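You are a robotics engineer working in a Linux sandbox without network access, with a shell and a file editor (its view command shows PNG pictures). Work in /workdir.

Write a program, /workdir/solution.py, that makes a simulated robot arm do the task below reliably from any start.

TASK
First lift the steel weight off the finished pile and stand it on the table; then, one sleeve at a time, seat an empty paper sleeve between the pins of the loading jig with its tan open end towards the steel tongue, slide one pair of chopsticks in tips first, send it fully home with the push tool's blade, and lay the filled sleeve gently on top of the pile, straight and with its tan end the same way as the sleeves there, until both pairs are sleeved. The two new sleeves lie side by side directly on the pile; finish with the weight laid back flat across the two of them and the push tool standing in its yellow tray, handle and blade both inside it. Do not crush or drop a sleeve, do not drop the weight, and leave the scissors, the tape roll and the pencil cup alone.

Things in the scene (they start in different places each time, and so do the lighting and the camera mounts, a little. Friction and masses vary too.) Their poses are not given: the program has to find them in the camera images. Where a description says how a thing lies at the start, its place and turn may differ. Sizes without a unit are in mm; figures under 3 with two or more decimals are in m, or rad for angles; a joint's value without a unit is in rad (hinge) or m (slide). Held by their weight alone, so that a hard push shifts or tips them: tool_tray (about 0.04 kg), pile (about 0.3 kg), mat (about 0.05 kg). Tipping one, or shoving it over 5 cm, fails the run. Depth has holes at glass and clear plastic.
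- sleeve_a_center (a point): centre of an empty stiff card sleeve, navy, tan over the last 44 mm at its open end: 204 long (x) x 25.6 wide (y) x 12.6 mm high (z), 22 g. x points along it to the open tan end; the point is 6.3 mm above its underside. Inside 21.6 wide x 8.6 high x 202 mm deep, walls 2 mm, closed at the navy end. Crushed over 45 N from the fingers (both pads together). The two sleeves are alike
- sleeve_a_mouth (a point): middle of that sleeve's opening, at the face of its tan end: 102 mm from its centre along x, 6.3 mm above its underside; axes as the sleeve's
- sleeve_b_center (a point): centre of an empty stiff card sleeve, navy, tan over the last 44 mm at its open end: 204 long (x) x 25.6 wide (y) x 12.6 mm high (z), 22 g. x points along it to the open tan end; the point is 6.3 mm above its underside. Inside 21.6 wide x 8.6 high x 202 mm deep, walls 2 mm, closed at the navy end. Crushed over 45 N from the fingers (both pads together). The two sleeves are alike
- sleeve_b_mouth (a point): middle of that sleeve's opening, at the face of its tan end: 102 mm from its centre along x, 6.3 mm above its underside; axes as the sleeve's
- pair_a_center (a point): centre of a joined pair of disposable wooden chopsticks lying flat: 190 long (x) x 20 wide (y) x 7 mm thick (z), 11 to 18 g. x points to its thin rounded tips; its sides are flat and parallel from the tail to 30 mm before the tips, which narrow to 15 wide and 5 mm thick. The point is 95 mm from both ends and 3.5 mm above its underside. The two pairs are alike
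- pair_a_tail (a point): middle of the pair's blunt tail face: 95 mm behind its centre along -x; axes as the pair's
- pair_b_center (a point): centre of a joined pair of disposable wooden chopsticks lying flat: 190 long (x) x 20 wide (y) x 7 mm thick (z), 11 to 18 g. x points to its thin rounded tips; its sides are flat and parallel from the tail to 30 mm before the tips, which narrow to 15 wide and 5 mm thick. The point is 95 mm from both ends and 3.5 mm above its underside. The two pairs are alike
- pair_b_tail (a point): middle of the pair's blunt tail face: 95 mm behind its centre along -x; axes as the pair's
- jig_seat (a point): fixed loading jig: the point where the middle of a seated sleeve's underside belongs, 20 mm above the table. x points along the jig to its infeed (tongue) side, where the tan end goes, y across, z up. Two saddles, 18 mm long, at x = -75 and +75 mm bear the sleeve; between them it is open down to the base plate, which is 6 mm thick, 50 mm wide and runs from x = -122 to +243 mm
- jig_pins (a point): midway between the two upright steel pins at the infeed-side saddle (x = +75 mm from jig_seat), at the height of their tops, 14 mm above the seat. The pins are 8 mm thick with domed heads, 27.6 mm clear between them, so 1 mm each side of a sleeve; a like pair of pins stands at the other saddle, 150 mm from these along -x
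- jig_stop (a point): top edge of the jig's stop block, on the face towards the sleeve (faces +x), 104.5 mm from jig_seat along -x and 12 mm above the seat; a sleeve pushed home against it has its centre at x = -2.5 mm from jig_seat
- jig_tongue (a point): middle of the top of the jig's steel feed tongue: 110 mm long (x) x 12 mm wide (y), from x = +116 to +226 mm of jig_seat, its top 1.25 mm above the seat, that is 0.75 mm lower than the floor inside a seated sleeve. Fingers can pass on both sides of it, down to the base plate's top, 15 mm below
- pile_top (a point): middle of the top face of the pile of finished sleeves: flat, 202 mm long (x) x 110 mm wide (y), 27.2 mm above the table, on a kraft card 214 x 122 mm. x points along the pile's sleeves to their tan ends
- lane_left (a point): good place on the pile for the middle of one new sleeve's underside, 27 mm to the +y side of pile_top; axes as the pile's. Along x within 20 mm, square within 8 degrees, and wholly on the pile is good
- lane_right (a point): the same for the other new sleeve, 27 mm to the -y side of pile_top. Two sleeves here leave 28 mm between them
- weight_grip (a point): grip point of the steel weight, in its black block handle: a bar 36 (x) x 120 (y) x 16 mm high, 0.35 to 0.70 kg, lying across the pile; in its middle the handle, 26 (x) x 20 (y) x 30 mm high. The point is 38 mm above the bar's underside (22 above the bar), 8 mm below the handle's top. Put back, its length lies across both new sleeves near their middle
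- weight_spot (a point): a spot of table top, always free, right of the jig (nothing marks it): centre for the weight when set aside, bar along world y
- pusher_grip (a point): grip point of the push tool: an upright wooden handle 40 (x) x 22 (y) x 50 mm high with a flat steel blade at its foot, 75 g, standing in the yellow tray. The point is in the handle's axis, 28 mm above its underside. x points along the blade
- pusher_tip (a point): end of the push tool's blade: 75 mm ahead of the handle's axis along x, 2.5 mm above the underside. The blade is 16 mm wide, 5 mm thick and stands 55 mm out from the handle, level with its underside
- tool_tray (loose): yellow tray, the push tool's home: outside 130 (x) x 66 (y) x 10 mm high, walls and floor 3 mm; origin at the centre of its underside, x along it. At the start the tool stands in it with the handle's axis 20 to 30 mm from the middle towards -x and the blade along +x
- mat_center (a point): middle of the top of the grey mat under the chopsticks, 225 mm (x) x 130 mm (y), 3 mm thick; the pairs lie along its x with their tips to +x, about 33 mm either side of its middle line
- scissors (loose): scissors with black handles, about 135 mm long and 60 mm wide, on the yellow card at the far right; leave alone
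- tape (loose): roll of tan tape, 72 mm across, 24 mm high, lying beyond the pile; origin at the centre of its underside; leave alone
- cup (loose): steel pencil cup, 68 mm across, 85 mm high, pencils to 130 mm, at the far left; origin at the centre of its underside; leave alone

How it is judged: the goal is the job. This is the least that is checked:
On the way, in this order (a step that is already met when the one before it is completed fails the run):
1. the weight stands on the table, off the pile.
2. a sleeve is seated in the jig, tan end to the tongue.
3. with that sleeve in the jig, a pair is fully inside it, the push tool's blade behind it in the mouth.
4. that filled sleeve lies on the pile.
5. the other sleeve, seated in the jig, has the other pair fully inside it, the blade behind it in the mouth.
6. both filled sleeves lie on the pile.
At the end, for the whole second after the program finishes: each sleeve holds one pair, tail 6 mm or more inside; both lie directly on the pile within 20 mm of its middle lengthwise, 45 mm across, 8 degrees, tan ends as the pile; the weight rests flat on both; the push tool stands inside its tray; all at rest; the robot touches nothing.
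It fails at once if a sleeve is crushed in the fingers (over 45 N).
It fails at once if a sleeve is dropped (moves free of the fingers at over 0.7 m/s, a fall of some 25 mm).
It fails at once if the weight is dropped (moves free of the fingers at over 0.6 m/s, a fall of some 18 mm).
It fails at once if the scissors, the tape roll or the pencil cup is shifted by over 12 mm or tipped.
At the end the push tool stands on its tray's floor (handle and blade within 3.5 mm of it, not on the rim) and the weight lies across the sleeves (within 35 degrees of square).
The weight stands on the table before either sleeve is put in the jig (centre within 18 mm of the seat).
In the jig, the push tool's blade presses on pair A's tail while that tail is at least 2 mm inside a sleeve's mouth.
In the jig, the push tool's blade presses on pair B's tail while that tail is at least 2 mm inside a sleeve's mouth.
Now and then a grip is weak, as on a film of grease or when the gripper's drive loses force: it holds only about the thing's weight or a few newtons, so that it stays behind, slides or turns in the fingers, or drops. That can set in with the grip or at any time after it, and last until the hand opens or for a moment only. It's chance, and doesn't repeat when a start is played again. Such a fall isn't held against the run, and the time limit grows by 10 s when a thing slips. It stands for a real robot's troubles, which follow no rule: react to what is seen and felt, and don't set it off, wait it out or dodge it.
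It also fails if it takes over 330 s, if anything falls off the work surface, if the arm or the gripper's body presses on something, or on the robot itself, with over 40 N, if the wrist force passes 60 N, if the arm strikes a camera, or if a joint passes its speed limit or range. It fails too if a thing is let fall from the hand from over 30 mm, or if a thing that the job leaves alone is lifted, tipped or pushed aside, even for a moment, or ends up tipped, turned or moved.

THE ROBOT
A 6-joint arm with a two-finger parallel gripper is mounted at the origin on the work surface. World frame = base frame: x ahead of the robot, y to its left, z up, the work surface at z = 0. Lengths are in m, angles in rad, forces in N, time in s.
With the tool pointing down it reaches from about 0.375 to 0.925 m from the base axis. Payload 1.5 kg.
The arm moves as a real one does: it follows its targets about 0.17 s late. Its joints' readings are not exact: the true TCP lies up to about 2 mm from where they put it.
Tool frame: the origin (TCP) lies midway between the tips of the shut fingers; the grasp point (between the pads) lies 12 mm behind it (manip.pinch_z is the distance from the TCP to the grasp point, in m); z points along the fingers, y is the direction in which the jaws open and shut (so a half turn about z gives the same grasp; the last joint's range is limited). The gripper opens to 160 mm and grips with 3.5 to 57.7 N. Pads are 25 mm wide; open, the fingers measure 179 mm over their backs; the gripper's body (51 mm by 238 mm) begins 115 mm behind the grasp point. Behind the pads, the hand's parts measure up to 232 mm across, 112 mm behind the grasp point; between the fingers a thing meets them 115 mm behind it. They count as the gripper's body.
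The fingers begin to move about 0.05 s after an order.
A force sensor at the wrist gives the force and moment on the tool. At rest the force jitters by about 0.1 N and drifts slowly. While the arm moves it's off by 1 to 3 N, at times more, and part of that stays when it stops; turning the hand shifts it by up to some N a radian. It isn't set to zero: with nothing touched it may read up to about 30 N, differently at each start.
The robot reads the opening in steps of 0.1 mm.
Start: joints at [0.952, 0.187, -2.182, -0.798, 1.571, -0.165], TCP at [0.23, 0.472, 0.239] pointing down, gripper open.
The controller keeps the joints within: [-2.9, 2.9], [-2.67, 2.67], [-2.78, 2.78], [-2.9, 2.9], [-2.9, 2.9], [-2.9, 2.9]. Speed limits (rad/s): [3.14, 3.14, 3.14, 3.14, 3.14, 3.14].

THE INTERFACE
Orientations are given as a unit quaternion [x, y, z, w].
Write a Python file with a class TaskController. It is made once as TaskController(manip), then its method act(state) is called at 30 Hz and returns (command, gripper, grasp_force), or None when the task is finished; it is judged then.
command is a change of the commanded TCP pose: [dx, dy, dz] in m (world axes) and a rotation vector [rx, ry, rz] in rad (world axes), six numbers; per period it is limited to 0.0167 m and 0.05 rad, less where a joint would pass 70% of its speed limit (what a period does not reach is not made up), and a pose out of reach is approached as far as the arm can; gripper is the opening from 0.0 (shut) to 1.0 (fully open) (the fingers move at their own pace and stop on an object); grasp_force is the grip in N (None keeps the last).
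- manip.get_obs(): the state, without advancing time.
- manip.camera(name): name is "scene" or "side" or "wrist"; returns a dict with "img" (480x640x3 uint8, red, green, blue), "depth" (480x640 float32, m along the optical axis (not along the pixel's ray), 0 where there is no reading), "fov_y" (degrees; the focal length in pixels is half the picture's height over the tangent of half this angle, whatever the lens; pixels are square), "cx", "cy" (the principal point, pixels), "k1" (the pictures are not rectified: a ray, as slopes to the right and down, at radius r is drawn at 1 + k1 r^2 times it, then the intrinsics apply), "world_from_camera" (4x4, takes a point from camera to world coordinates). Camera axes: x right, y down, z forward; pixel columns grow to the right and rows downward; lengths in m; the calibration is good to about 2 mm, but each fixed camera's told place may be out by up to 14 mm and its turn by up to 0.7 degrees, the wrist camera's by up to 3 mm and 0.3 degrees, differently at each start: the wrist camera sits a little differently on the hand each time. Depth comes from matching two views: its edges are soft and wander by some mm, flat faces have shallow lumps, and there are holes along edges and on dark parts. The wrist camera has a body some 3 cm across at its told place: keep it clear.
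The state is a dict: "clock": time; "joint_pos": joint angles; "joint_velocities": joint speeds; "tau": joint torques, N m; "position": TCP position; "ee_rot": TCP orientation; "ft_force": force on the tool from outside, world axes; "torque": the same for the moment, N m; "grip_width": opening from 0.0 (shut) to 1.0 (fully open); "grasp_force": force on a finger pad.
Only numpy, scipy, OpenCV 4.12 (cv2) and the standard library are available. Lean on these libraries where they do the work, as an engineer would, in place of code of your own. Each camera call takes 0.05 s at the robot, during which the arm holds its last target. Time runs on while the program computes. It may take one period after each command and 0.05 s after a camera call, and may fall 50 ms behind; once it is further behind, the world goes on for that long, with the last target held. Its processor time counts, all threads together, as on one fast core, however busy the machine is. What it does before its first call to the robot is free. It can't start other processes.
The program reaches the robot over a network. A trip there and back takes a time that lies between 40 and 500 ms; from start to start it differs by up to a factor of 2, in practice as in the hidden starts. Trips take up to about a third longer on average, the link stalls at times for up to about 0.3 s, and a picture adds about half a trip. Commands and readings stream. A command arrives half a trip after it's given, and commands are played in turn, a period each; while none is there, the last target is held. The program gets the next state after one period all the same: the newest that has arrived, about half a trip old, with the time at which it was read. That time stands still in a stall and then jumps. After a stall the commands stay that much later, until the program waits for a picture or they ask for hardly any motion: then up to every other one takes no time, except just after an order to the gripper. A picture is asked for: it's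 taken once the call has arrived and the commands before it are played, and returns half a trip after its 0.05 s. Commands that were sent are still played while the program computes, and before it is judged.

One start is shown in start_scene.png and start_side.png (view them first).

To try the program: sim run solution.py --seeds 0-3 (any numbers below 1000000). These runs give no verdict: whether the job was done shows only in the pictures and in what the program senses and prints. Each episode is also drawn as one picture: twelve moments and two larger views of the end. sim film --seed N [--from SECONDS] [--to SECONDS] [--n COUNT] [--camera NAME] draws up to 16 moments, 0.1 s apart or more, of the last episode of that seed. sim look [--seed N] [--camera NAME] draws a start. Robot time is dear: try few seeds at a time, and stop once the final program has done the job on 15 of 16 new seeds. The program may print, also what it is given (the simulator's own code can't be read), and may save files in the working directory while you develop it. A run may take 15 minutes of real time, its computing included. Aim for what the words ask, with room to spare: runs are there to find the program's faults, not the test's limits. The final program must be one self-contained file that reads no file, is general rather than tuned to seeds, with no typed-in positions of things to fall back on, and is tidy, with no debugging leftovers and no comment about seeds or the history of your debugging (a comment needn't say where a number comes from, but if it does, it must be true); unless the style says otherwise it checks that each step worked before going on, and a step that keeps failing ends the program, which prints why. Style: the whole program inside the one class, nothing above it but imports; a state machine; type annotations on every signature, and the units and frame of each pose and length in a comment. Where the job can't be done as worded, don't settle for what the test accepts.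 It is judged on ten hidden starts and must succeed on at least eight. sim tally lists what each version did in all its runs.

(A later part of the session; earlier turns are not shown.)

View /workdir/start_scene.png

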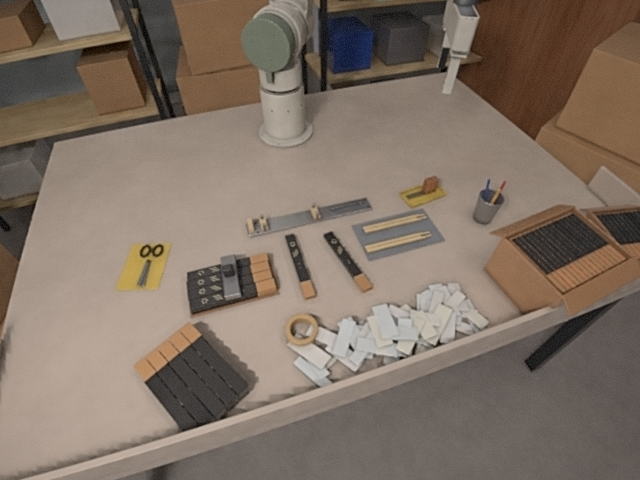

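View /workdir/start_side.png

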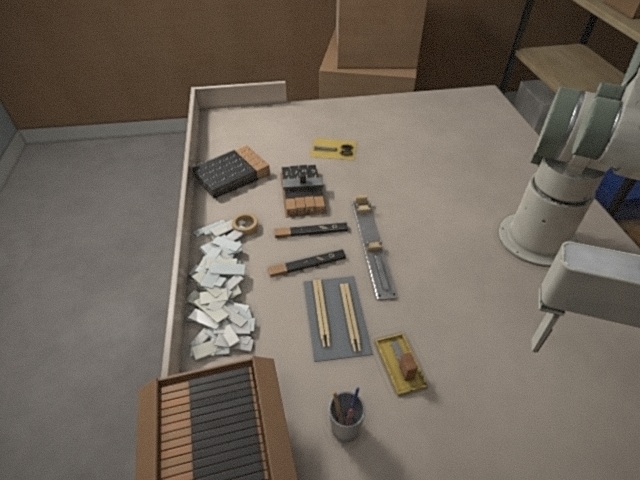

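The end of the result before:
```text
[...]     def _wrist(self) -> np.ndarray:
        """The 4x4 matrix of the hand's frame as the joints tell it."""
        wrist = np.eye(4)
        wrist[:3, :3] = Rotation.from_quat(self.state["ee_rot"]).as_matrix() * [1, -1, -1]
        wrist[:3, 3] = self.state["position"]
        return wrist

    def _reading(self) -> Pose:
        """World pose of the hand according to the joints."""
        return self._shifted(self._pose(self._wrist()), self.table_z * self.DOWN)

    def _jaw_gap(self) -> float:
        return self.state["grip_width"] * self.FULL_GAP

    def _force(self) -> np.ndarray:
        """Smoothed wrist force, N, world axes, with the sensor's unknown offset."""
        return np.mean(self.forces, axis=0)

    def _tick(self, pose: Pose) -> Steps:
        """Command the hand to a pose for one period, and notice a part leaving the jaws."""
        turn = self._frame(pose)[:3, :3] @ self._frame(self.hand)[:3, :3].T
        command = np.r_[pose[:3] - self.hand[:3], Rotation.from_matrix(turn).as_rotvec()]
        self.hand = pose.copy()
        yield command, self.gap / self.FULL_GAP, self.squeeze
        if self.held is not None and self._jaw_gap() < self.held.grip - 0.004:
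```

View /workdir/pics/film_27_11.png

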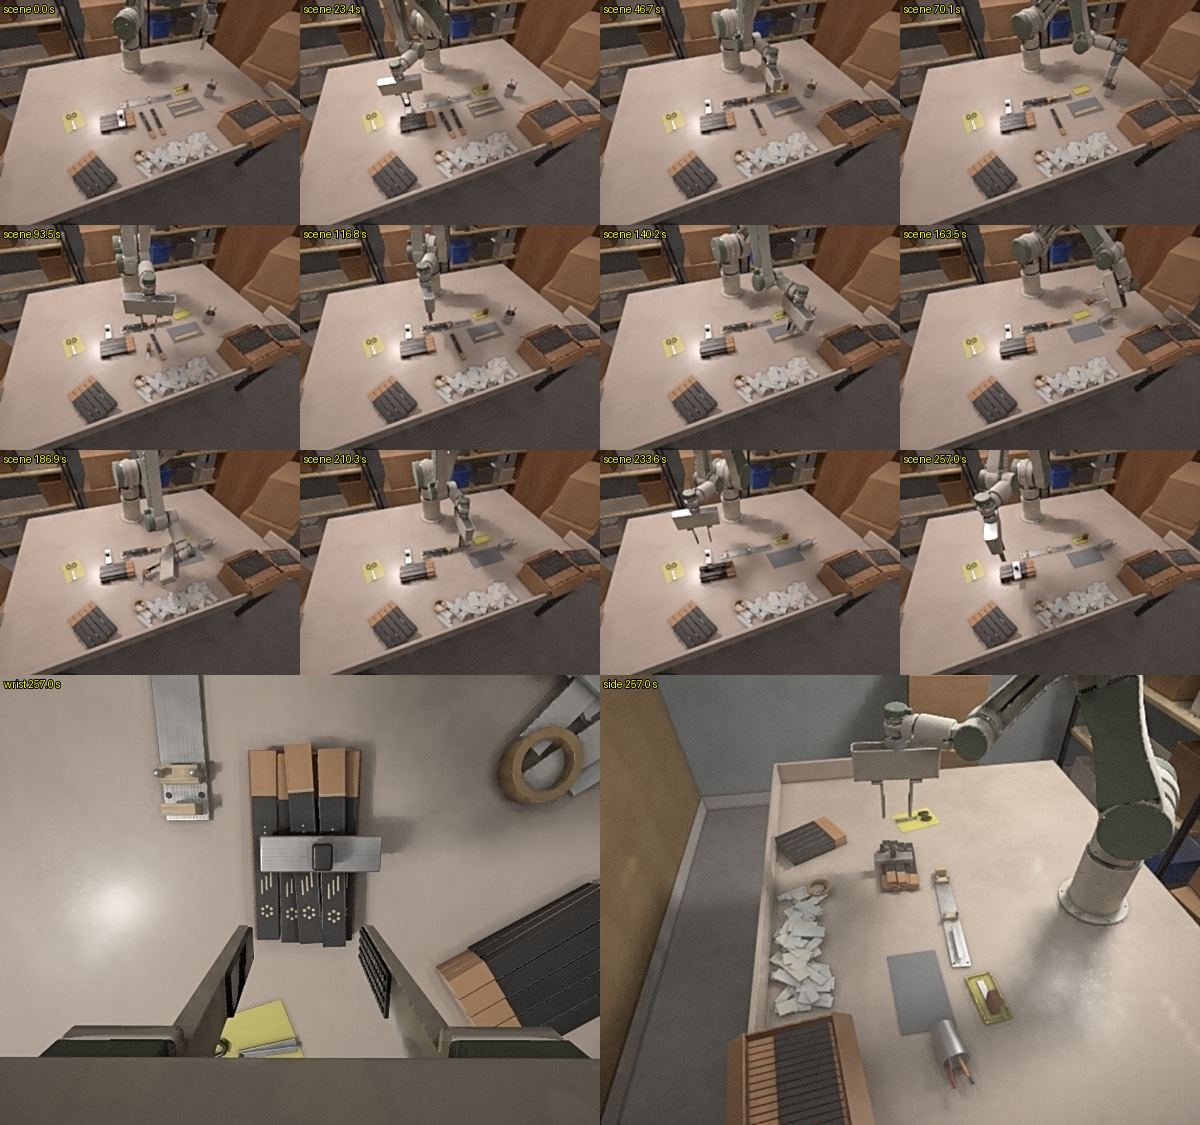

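```bash
cd /workdir; sed -n '295,330p;620,1200p' solution.py
```

```text
        if sleeve.fell and not self._is_seated(sleeve) and self.state["clock"] < self.REDO_UNTIL:
            print("the fall may have shaken the pair loose")
            return "seat sleeve"
        if self.filled < len(self.sleeves) or not self._lies_on_pile(sleeve.pose):
            yield from self._bring_to_rest(sleeve, view, (0.008, 0.006, 0.05))
        self.cycle += 1
        if self.cycle == len(self.sleeves):
            return "return weight"
        return "lay sleeve" if self.cycle < self.filled else "seat sleeve"

    def _return_weight(self) -> Steps:
        """Lay the weight across the two new sleeves and check the finished pile."""
        weight = self.weight
        if self.failures and not (yield from self._pile_in_order()):
            return "park weight"
        view = yield from self._locate(weight)
        x, y = np.mean([sleeve.pose[:2] for sleeve in self.sleeves], axis=0)
        across = self._level(x, y, self.lanes[0][2] + weight.height, self.pile.pose[3] + np.pi / 2)
        weight.rest = self._turned_like(across, weight.pose)
        yield from self._bring_to_rest(weight, view, (0.008, 0.012, 0.2))
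        return "done" if (yield from self._pile_in_order()) else "park weight"

    # ------------------------------------------------------------------ goals and checks

    def _require(self, condition: bool, reason: str) -> None:
        if not condition:
            raise self.Failure(reason)

    def _lies_at(self, pose: Pose, goal: Pose, along: float, across: float, turn: float) -> bool:
        """Whether a part lies level at the goal, within m along and across it and rad of yaw."""
        limits = [along, across, 0.0025, turn, 0.045, 0.12]
        return bool(np.all(np.abs(self._relative(goal, pose)) < limits))

    def _lies_on_pile(self, pose: Pose) -> bool:
        """Whether a sleeve at this pose lies straight and wholly on the pile."""
        middle = self._offset(self.pile.pose, z=self.sleeves[0].height)
        if self.held is not None and self._jaw_gap() < self.held.grip - 0.004:
            part, self.held = self.held, None
            x, y, z, yaw = self._compose(self._reading(), self.hold)[:4]
            part.pose = self._level(x, y, min(z, self.SEAT_HEIGHT + part.height), yaw)
            part.fell = True
            raise self.Failure(f"the {part.kind} slipped out of the fingers")

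    def _move(self, goal: Pose, speed: float = 0.3, guarded: bool = False) -> Steps:
        """Move in a straight line at up to speed (m/s); a guarded move fails on a hard contact."""
        start, goal = self.hand.copy(), self._within_reach(goal)
        way = goal - start
        azimuth = np.arctan2(goal[1], goal[0])
        way[3] = azimuth + self._wrap(goal[3] - azimuth) - start[3]
        distance, turn = np.linalg.norm(way[:3]), np.linalg.norm(way[3:])
        # The joints turn fastest when the wrist moves near the base, or base and hand both turn.
        wrists = np.array([self._offset(pose, z=self.WRIST_HEIGHT)[:3] for pose in (start, goal)])
        wrist_speed = 1.3 * (np.linalg.norm(wrists[:, :2], axis=1).min() - 0.21)
        wrist_time = np.linalg.norm(wrists[1] - wrists[0]) / wrist_speed + np.abs(way[4:]).sum() / 0.7
        twist = abs(way[3] - azimuth + np.arctan2(start[1], start[0]))
        cruise = max(distance / speed, wrist_time, turn / 1.3, twist / 1.6, 1e-3)  # s at full speed
        ramp = min(0.35, np.sqrt(max(distance / 0.8, turn / 3.0)))  # s to reach it
        window = np.hanning(int(ramp * self.RATE) + 4)
        profile = np.convolve(np.ones(int(np.ceil(cruise * self.RATE))), window[1:-1])
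        tare = self._force()
        for share in np.cumsum(profile) / profile.sum():
            yield from self._tick(start + share * way)
            if guarded and np.linalg.norm(self._force() - tare) > 15.0:
                yield from self._relieve()
                raise self.Failure("the hand met something on its way")

    def _travel(self, goal: Pose) -> Steps:
        """Move the empty hand to a goal pose, rising first if it is among the things."""
        lowest = self.VIEW_HEIGHT - 0.010  # m, world z
        if self.hand[2] < lowest and np.linalg.norm(goal[:2] - self.hand[:2]) > 0.07:
            yield from self._move(self._shifted(self.hand, (self.hand[2] - lowest) * self.DOWN))
        yield from self._move(goal)

    def _relieve(self) -> Steps:
        """Take the target back to where the arm really is, so that it stops pressing."""
        way = (self._reading() - self.hand)[:3]
        count = int(np.linalg.norm(way) / 0.010) + 1
        for _ in range(count):
            yield from self._tick(self._shifted(self.hand, way / count))

    def _settle(self, tolerance: float = 0.0005) -> Steps:
        """Wait until the arm is within tolerance (m) of its target; fails if it stays far off."""
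        deadline = self.state["clock"] + 2.0
        while self.state["clock"] < deadline:
            yield from self._tick(self.hand)
            error = self._reading() - self.hand
            error[3] = self._wrap(error[3])
            miss = np.linalg.norm(np.r_[error[:3], 0.15 * error[3:]])
            if miss < tolerance:
                return
        if np.linalg.norm(self._force() - self.free_force) > 10.0:
            yield from self._relieve()
        else:  # nothing holds the arm back, so its target is where it stands
            self.hand += error
        self._require(miss < 0.004, "the arm did not reach its target")

    def _wait(self, seconds: float) -> Steps:
        deadline = self.state["clock"] + seconds
        while self.state["clock"] < deadline:
            yield from self._tick(self.hand)

    def _open_jaws(self) -> Steps:
        """Wait until the jaws have opened to about the commanded gap."""
        deadline = self.state["clock"] + 2.0
        while self._jaw_gap() < self.gap - 0.002 and self.state["clock"] < deadline:
            yield from self._tick(self.hand)

    def _close_jaws(self, below: float) -> Steps:
        """Wait until the jaws have closed to under a gap (m) and have had time to grip."""
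        deadline = self.state["clock"] + 2.0
        while self._jaw_gap() > below and self.state["clock"] < deadline:
            yield from self._tick(self.hand)
        yield from self._wait(0.3)

    def _press(self, direction: np.ndarray, stroke: float, lead: float = 0.0012) -> Steps:
        """Advance up to stroke (m) along a world direction; returns whether something stopped it.

        The target is never more than lead (m) ahead of the arm's reading, which bounds the
        contact force whatever the network's delay.
        """
        yield from self._settle()
        yield from self._wait(0.1)
        start, tare, sent = self.hand.copy(), self._force(), 0.0
        furthest, deadline = -np.inf, np.inf
        while self.state["clock"] < deadline:
            if (tare - self._force()) @ direction > 4.0:
                yield from self._wait(0.25)
                if (tare - self._force()) @ direction > 4.0:
                    break
            moved = (self._reading() - start)[:3] @ direction
            if moved > stroke - 0.0003:
                return False
            if moved > furthest + 0.0003:
                furthest, deadline = moved, self.state["clock"] + 2.0
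            sent = max(sent, min(sent + 0.03 / self.RATE, moved + lead, stroke))
            yield from self._tick(self._shifted(start, sent * direction))
        moved = (self._reading() - start)[:3] @ direction
        yield from self._tick(self._shifted(start, moved * direction))
        yield from self._wait(0.3)
        return True

    # ------------------------------------------------------------------ pictures

    def _capture(self) -> tuple[dict[str, Any], tuple[float, ...], np.ndarray]:
        """A wrist picture, its lens and its points (m, camera frame), small holes filled."""
        shot = self.manip.camera("wrist")
        rows, columns = shot["depth"].shape
        focal = rows / 2 / np.tan(np.radians(shot["fov_y"]) / 2)
        drawn = np.stack(np.meshgrid((np.arange(columns) - shot["cx"]) / focal,
                                     (np.arange(rows) - shot["cy"]) / focal)).astype(np.float32)
        radius2, scale = (drawn ** 2).sum(axis=0), 1.0
        for _ in range(5):
            scale = 1 + np.float32(shot["k1"]) * radius2 / scale ** 2
        support = cv2.GaussianBlur((shot["depth"] > 0).astype(np.float32), (5, 5), 0.9)
        depth = cv2.GaussianBlur(shot["depth"], (5, 5), 0.9) / np.maximum(support, 1e-6)
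        depth[support < 0.2] = np.nan
        points = cv2.merge([drawn[0] / scale * depth, drawn[1] / scale * depth, depth])
        return shot, (focal, shot["cx"], shot["cy"], shot["k1"]), points

    def _calibrate_mount(self) -> None:
        """Find the camera's sideways error and twist from the faces of the open fingers."""
        shot, _, points = self._capture()
        self.hand_from_camera = np.linalg.inv(self._wrist()) @ shot["world_from_camera"]
        x, y, z = self._transform(self.hand_from_camera, points).reshape(-1, 3).T
        corners = []  # m, hand frame x, y of the two pads' front edges
        for sign in (-1, 1):
            outward = sign * y - self._jaw_gap() / 2
            finger = (z > 0.012) & (z < 0.060) & (np.abs(outward) < 0.015) & (np.abs(x) < 0.02)
            pad = finger & (np.abs(x) < 0.006) & (outward < 0.006)
            self._require(np.count_nonzero(pad) > 50, "the fingers are not in the picture")
            face = np.median(outward[pad])
            front = finger & (outward > face + 0.004) & (outward < face + 0.007)
            self._require(np.count_nonzero(front) > 20, "the fingers are not in the picture")
            corners.append([np.median(x[front]), sign * (face + self._jaw_gap() / 2)])
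        middle, span = np.mean(corners, axis=0), np.diff(corners, axis=0)[0]
        seen = self._level(middle[0] - self.PAD_HALF_WIDTH, middle[1], 0.0, -span[0] / span[1])
        self.mount_fix = np.linalg.inv(self._frame(seen))

    def _look(self) -> Steps:
        """Take a picture and level it on the table, about the TCP; returns the view."""
        yield from self._settle(0.001)
        self.free_force = self._force()
        shot, lens, points = self._capture()
        wrist = shot["world_from_camera"] @ np.linalg.inv(self.hand_from_camera)
        camera = wrist @ self.mount_fix @ self.hand_from_camera
        sample = self._transform(camera, points[::6, ::6]).reshape(-1, 3)
        near = np.abs(sample[:, 2]) < 0.012
        self._require(np.count_nonzero(near) > 300, "the table is not in the picture")
        sample, colours = sample[near], shot["img"][::6, ::6].reshape(-1, 3)[near]
        design = np.c_[sample[:, :2] - wrist[:2, 3], np.ones(len(sample))]
        plane = np.array([0.0, 0.0, np.percentile(sample[:, 2], 30)])
        for band in (0.002, 0.0015, 0.001, 0.0008, 0.0008):
            table = np.abs(sample[:, 2] - design @ plane) < band
            plane = np.linalg.lstsq(design[table], sample[table, 2], rcond=None)[0]
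        level = np.eye(4)
        level[:3, :3] = Rotation.from_rotvec([-plane[1], plane[0], 0.0]).as_matrix()
        level[:3, 3] = wrist[:3, 3] - level[:3, :3] @ wrist[:3, 3] - [0.0, 0.0, plane[2]]
        camera = level @ camera
        table_z = plane[2] + self.mount_fix_z
        self.hand[2] -= table_z - self.table_z
        self.table_z = table_z
        colour = shot["img"].astype(np.float32) / np.median(colours[table], axis=0).astype(np.float32)
        hand = self._shifted(self._pose(wrist), table_z * self.DOWN)
        return self.View(self._transform(camera, points), colour, camera, lens, hand)

    def _scene_mask(self, view: View) -> np.ndarray:
        """The pixels that have depth and are clear of the empty hand."""
        hand = (view.points[..., 2] > view.hand[2] - 0.015).astype(np.uint8)
        return (cv2.dilate(hand, np.ones((13, 13))) == 0) & np.isfinite(view.points[..., 2])

    def _scene(self, view: View) -> np.ndarray:
        """World points (m) of all that is seen apart from the empty hand."""
        return view.points[self._scene_mask(view)]

    def _chart(self, points: np.ndarray) -> np.ndarray:
        """Height chart (m; rows along world y, columns along x) of world points; NaN if unseen."""
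        cells = np.rint((points[:, 1::-1] - self.CHART_CORNER[::-1]) / self.CELL).astype(int)
        inside = np.all((cells >= 0) & (cells < self.CHART_SHAPE), axis=1)
        chart = np.full(np.prod(self.CHART_SHAPE), -1.0, np.float32)
        np.maximum.at(chart, np.ravel_multi_index(cells[inside].T, self.CHART_SHAPE),
                      points[inside, 2])
        chart = chart.reshape(self.CHART_SHAPE)
        chart = np.where(chart < -0.5, cv2.medianBlur(chart, 3), chart)
        return np.where(chart < -0.5, np.nan, chart)

    def _chart_of(self, views: list[View]) -> np.ndarray:
        """Height chart of the views together; the lowest reading has the least edge blur."""
        return np.fmin.reduce([self._chart(self._scene(view)) for view in views])

    def _pixels(self, view: View, pose: Pose, xs: np.ndarray, ys: np.ndarray) -> np.ndarray:
        """Where a grid (m) in a pose's x-y plane is drawn: column and row, indexed [x, y]."""
        grid = np.stack([*np.meshgrid(xs, ys, indexing="ij"), np.zeros((len(xs), len(ys)))], -1)
        seen = self._transform(np.linalg.inv(view.camera) @ self._frame(pose), grid)
        focal, cx, cy, k1 = view.lens
        slopes = seen[..., :2] / seen[..., 2:]
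        stretch = 1 + k1 * np.minimum((slopes ** 2).sum(axis=-1, keepdims=True), 2.0)
        return (slopes * stretch * focal + [cx, cy]).astype(np.float32)

    def _patch(self, view: View, pose: Pose, xs: np.ndarray, ys: np.ndarray) -> np.ndarray:
        """The points (m, frame of the pose) seen through a grid (m) in its x-y plane."""
        points = cv2.remap(view.points, self._pixels(view, pose, xs, ys), None, cv2.INTER_LINEAR,
                           borderValue=(np.nan,) * 3)
        return self._transform(np.linalg.inv(self._frame(pose)), points)

    def _relief(self, view: View, pose: Pose, x: tuple[float, float], y: float = 0.0) -> float:
        """Median height (m) above a pose's plane on the strip over x at y (m, its frame)."""
        z = self._patch(view, pose, np.linspace(*x, 12), y + np.linspace(-0.001, 0.001, 3))[..., 2]
        return float(np.median(z[np.isfinite(z)])) if np.isfinite(z).any() else np.nan

    def _warmth(self, view: View, pose: Pose, x: tuple[float, float], y: float) -> float:
        """Log of red over blue on the strips over x at +y and -y (m, frame of the pose)."""
        pixels = self._pixels(view, pose, np.linspace(*x, 24), np.array([-y, y]))
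        colour = cv2.remap(view.colour, pixels, None, cv2.INTER_LINEAR) + 0.02
        return float(np.mean(np.log(colour[..., 0] / colour[..., 2])))

    # ------------------------------------------------------------------ finding and measuring
< truncated lines 257-348 >
...s], nan=-1.0)
        length = int(part.length / self.CELL) | 1
        side = int(np.ceil((part.width / 2 + 0.005 + 0.1 * part.height) / self.CELL))
        core = np.zeros((2 * side + 1, 1), np.uint8)
        core[side + np.rint(self.TRACKS * part.width / self.CELL).astype(int)] = 1
        peaks = []
        for yaw in np.radians(np.arange(-90, 90, 3)):
            axes = Rotation.from_euler("z", yaw).as_matrix()[:2, :2]
            size = np.abs(axes) @ [columns, rows]
            warp = np.c_[axes, np.array([columns, rows]) / 2 - axes @ size / 2]
            turned = cv2.warpAffine(heights, warp, tuple(size.astype(int)), borderValue=-1.0,
                                    flags=cv2.INTER_NEAREST | cv2.WARP_INVERSE_MAP)
            crest = cv2.erode(turned, core)
            flanks = np.maximum(np.roll(turned, side, axis=0), np.roll(turned, -side, axis=0))
            ridge = (crest > np.maximum(flanks, 0) + 0.5 * part.height) & (crest < 0.09)
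            ridge = ridge.astype(np.float32)
            score = cv2.blur(ridge, (length, 1), borderType=cv2.BORDER_CONSTANT)
            score += 0.1 * cv2.blur(score, (9, 5))
            for _ in range(3):
                _, best, _, (u, v) = cv2.minMaxLoc(score)
                if best < 0.5:
                    break
                span = slice(max(u - length // 2, 0), u + length // 2 + 1)
                x, y = (warp @ [u, v, 1] + [left, top]) * self.CELL + self.CHART_CORNER
                z = np.median(crest[v, span][ridge[v, span] > 0])
                peaks.append((best, self._level(x, y, z, yaw)))
                score[max(v - side, 0):v + side, max(u - length, 0):u + length] = 0
        tried: list[np.ndarray] = []
        for _, pose in sorted(peaks, key=lambda peak: -peak[0]):
            if len(tried) < 12 and all(np.linalg.norm((pose - p)[:2]) > 0.015 for p in tried):
                tried.append(pose)
                yield pose

    def _recognise(self, view: View, part: Part, guess: Pose) -> Pose | None:
        """World pose of the part near a guess, pointing its way; None if that is not the part."""
        pose = self._fit(view, part, guess)
        if pose is None:
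            return None
        ways = [pose, self._offset(pose, yaw=np.pi)]
        cues = np.nan_to_num([self._likeness(view, part, way) for way in ways])
        if cues.max() < 1.0:
            return None
        pose = pose if part is self.weight else ways[int(np.argmax(cues))]
        if part is self.tool:
            blade = self._fit(view, self.blade, self._offset(pose, self.BLADE_X, z=self.BLADE_Z))
            if blade is not None:
                x, y, _, _, pitch, _ = self._relative(pose, blade)
                pose = self._offset(pose, yaw=np.arctan2(y, x), pitch=pitch)
        return pose

    def _likeness(self, view: View, part: Part, pose: Pose) -> float:
        """Evidence, 1 being just enough, that the face at a pose is the part pointing that way."""
        if part.kind in ("sleeve", "pile"):
            tan, *navy = [self._warmth(view, pose, x, 0.008)
                          for x in ((0.060, 0.098), (0.030, 0.056), (-0.096, -0.075))]
            return (tan - max(navy)) / 0.15
        if part.kind == "pair":
            wooden = self._warmth(view, pose, (-0.05, 0.01), 0.005) > 0.1
            return wooden * abs(self._relief(view, pose, (0.072, 0.088))) / 0.0015
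        if part.kind == "weight":
            return self._relief(view, self._offset(pose, z=0.03), (-0.005, 0.005)) / 0.01 + 2.0
        if part.kind == "tool":
            blades = [self._offset(pose, z=self.BLADE_Z, yaw=yaw) for yaw in (-0.15, 0.0, 0.15)]
            crest, left, right = np.array([[self._relief(view, blade, (0.04, 0.068), y)
                                            for blade in blades] for y in (0.0, 0.014, -0.014)])
            return np.fmax.reduce((np.abs(crest) < 0.005) * (crest - np.fmin(left, right))) / 0.002
        if part.kind == "toppled tool":
            foot = self._offset(pose, x=(self.blade.height - part.length) / 2, yaw=np.pi / 2)
            blade = np.fmax(*[self._relief(view, foot, (x, x + 0.03)) for x in (-0.06, 0.03)])
            wooden = self._warmth(view, pose, (0.0, 0.02), 0.008) > 0.1
            return wooden * (2.0 - abs(blade + 0.003) / 0.010)
        tongue = self.TONGUE_X - self.PLATE_X  # what remains is the jig's base plate
        step = self._relief(view, pose, (tongue - 0.03, tongue + 0.03))
        return 2.0 - abs(step - self.tongue.height) / 0.006

    def _fit(self, view: View, part: Part, guess: Pose) -> Pose | None:
        """World pose of the part's top face near a guess; None if no such face is there."""
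        pose = guess
        for fit in (self._fit_top, self._fit_sides, self._fit_ends) * 2:
            pose = fit(view, part, pose)
            if pose is None:
                return None
        return pose

    def _fit_top(self, view: View, part: Part, pose: Pose) -> Pose | None:
        """The pose with its height, pitch and roll fitted to the face."""
        xs = np.linspace(-1, 1, 40) * (part.length / 2 - 0.004)
        patch = self._patch(view, pose, xs, self.TRACKS * part.width)
        patch = patch[np.abs(np.median(patch[..., 2], axis=1)) < 0.028]
        if len(patch) < 8:
            return None
        x, _, z = np.median(patch, axis=1).T
        flat = self._collinear(x, z, 0.0006)
        if np.count_nonzero(flat) < 8:
            return None
        slope, height = np.polyfit(x[flat], z[flat], 1)
        pose = self._offset(pose, z=height, pitch=-np.arctan(slope))
        # Blurred edges mimic a roll, so one counts only if the face slopes all the way across.
        _, runs, climbs = np.median(np.diff(patch[flat], axis=1), axis=0).T
        rolls = pose[5] + np.arctan2(climbs, runs)
        pose[5] = np.median(rolls) if max(rolls.min(), -rolls.max()) > 0.06 else 0.0
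        return pose

    def _edges(self, grid: np.ndarray, seen: np.ndarray, z: np.ndarray) -> np.ndarray:
        """Where each row of a patch steps down from a face, m outwards; NaN if it does not.

        The rows run outwards over grid; seen and z are the outward place and the height of the
        points seen through it. Half way down, a hidden wall lies at the grid's place and a
        visible one at the point's, whichever is further in.
        """
        floor = np.fmin.reduce(z, axis=1, keepdims=True)
        rows, first = np.arange(len(z)), np.argmax(~(z > floor / 2), axis=1)
        before, after = z[rows, first - 1], np.fmax(z[rows, first], floor[:, 0])
        back = (floor[:, 0] / 2 - after) / np.maximum(before - after, 1e-6) * (grid[1] - grid[0])
        edges = np.fmin(grid[first] - back, seen[rows, first - 1] + (grid[1] - grid[0]) / 2)
        brink = grid >= grid[first, None] - 0.0035 + 0.16 * floor
        top = np.fmax.reduce(np.where(brink, z, np.nan), axis=1)
        clean = (first > 0) & (floor[:, 0] < -0.0035) & (np.abs(top) < 0.0022)
        return np.where(clean, edges, np.nan)

    def _fit_sides(self, view: View, part: Part, pose: Pose, turn: bool = True) -> Pose | None:
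        """The pose moved sideways, and turned, onto the line midway between the long edges."""
        xs = np.arange(0.003 - part.length / 2, part.length / 2 - 0.002, 0.002)
        half = part.width / 2
        grid = np.arange(half - min(0.7 * half, 0.012), half + 0.006 + 0.2 * part.height, 0.0005)
        edges = []
        for sign in (1, -1):
            patch = self._patch(view, pose, xs, sign * grid)
            edges.append(self._edges(grid, sign * patch[..., 1], patch[..., 2]))
        clear = np.abs(edges[0] + edges[1] - part.width) < 0.003 + 0.04 * part.width
        if np.count_nonzero(clear) < np.clip(0.2 * len(xs), 6, 15):
            return None
        x, y = xs[clear], (edges[0] - edges[1])[clear] / 2
        good = self._collinear(x, y, 0.0015)
        if not good.any():
            return None
        slope, shift = np.polyfit(x[good], y[good], 1) if turn else (0.0, y[good].mean())
        return self._offset(pose, y=shift, yaw=np.arctan(slope))

    def _fit_ends(self, view: View, part: Part, pose: Pose) -> Pose | None:
        """The pose moved lengthwise to fit the ends in sight; None if they do not fit."""
        half = part.length / 2
        grid = np.arange(0.0, half + 0.06, 0.0005)
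        shifts = []  # m, along the part, as each end would have it
        for sign in (1, -1):
            patch = self._patch(view, pose, sign * grid, self.TRACKS * part.width).swapaxes(0, 1)
            below = np.flatnonzero(np.fmax.reduce(patch[..., 2], axis=0) < -0.003)
            if len(below) and below[0] >= 14:
                last = slice(below[0] - 14, below[0] + 16)
                edges = self._edges(grid[last], sign * patch[:, last, 0], patch[:, last, 2])
                if np.isfinite(edges).any():
                    shifts.append(sign * (np.nanmedian(edges) - half))
        excess = shifts[0] - shifts[1] if len(shifts) == 2 else 0.0
        if not shifts or not -0.009 < excess < 0.045:
            return None
        if excess > 0.005 and part.kind == "sleeve":  # something adjoins one end: go by the tan
            shifts = [max(shifts, key=lambda x: max(
                self._likeness(view, part, self._offset(pose, x, yaw=yaw)) for yaw in (0, np.pi)))]
        elif excess > 0.005:
            shifts = [min(shifts, key=abs)]
        return self._offset(pose, x=np.mean(shifts))

    def _measure_hold(self, view: View) -> bool:
        """Measure how the held part sits in the jaws; false if that cannot be made out."""
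        face, inset = self.held, np.zeros(6)  # the face that is in sight, and its pose on the part
        if self.held is self.tool:
            face, inset = self.blade, self._level(self.BLADE_X, 0.0, self.BLADE_Z)
        pose = self._compose(self._compose(view.hand, self.hold), inset)
        pose = self._fit_top(view, face, pose)
        if pose is None:
            return False
        # An end or a side that is out of sight is taken to be where it was.
        for fit in (self._fit_ends, self._fit_top, partial(self._fit_sides, turn=False)):
            better = fit(view, face, pose)
            pose = pose if better is None else better
        seen = self._relative(view.hand, pose)
        seen[[3, 5]] = self.hold[[3, 5]]  # the jaws set the yaw and the roll
        hold = self._compose(seen, -inset)
        if np.any(np.abs(self._relative(self.hold, hold)) > [0.06, 0.003, 0.028, 0.1, 0.6, 0.1]):
            return False
        self.hold = hold
        return True

    def _check_hold(self, view: View) -> None:
        """Measure the hold, and fail if the part has slid or turned too far for fine work."""
        before, square = self.hold, abs(self._jaw_gap() - self.held.grip) < 0.0012
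        self._require(self._measure_hold(view) and square,
                      f"the {self.held.kind} is askew in the fingers")
        x, _, z, _, pitch, _ = np.abs(self._relative(before, self.hold))
        self._require(x < 0.012 and z < 0.005 and pitch < 0.12,
                      f"the {self.held.kind} has moved in the fingers")

    def _update_jig(self, view: View, turn: bool = False) -> None:
        """Measure the jig's axis again from its base plate; turn needs most of that in sight."""
        plate = self._offset(self.jig, x=self.PLATE_X, z=self.PLATE_TOP)
        for _ in range(2):
            plate = self._fit_sides(view, self.plate, plate, turn)
            self._require(plate is not None, "the jig's edges are not in sight")
        self.jig = self._offset(plate, x=-self.PLATE_X, z=-self.PLATE_TOP)

    def _update_mouth(self, view: View) -> bool:
        """Measure the place of the seated sleeve's mouth again; false if it is not seated."""
        sleeve = self.sleeves[self.cycle]
        seat = self._offset(self.jig, x=self._in_jig(sleeve.pose)[0], z=sleeve.height)
        if not abs(self._relief(view, seat, (0.078, 0.092))) < 0.002:
            return False
        pose = self._fit_ends(view, sleeve, seat)
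        sleeve.pose = seat if pose is None else pose
        return self._is_seated(sleeve)

    def _update_tray(self, view: View) -> None:
        """If the whole tray is in sight, make its middle the push tool's place of rest."""
        rim = self._yellow(view) & (view.points[..., 2] > 0.005)
        points = view.points[rim][:, :2]
        points = points[np.linalg.norm(points - self.tool.rest[:2], axis=1) < 0.14]
        if len(points) < 100:
            return
        centre, size, angle = cv2.minAreaRect(points)
        if np.abs(np.sort(size)[::-1] - self.TRAY_SIZE).max() < 0.005:
            yaw = np.radians(angle) + (size[0] < size[1]) * np.pi / 2
            tray = self._level(*centre, self.TRAY_FLOOR + self.tool.height, yaw)
            self.tool.rest = self._offset(self._turned_like(tray, self.tool.rest),
                                          x=(self.tool.length / 2 - self.TIP_X) / 2)

    # ------------------------------------------------------------------ geometry

    @staticmethod
    def _wrap(angle: float) -> float:
        return (angle + np.pi) % (2 * np.pi) - np.pi

    @staticmethod
    def _collinear(x: np.ndarray, y: np.ndarray, band: float) -> np.ndarray:
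        """Which points lie within band (m) of the line through two of them that fits best."""
        first, second = np.nonzero(x[::2, None] + 0.005 < x[None, ::2])
        if len(first) == 0:
            return np.zeros(len(x), bool)
        first, second = 2 * first[:, None], 2 * second[:, None]
        slopes = (y[second] - y[first]) / (x[second] - x[first])
        miss = np.minimum(np.abs(y[first] + slopes * (x - x[first]) - y), band)
        return miss[np.argmin((miss ** 2).sum(axis=1))] < band

    @staticmethod
    def _frame(pose: Pose) -> np.ndarray:
        """The 4x4 matrix of a pose."""
        frame = np.eye(4)
        frame[:3, :3], frame[:3, 3] = Rotation.from_euler("ZYX", pose[3:]).as_matrix(), pose[:3]
        return frame

    @staticmethod
    def _pose(frame: np.ndarray) -> Pose:
        """The pose of a 4x4 matrix."""
        return np.r_[frame[:3, 3], Rotation.from_matrix(frame[:3, :3]).as_euler("ZYX")]

    @staticmethod
    def _level(x: float, y: float, z: float, yaw: float = 0.0) -> Pose:
        """A pose without pitch or roll."""
        return np.array([x, y, z, yaw, 0.0, 0.0])

    @staticmethod
    def _shifted(pose: Pose, way: np.ndarray) -> Pose:
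        """A pose moved by a vector (m) given in the frame that the pose is given in."""
        return np.r_[pose[:3] + way, pose[3:]]

    @staticmethod
    def _transform(frame: np.ndarray, points: np.ndarray) -> np.ndarray:
        """Points (m) given in a frame, taken to the frame's parent."""
        return cv2.transform(points.reshape(-1, 1, 3), frame[:3]).reshape(points.shape)

    def _compose(self, base: Pose, local: Pose) -> Pose:
        """A pose given in the frame of base, taken to the frame that base is given in."""
```

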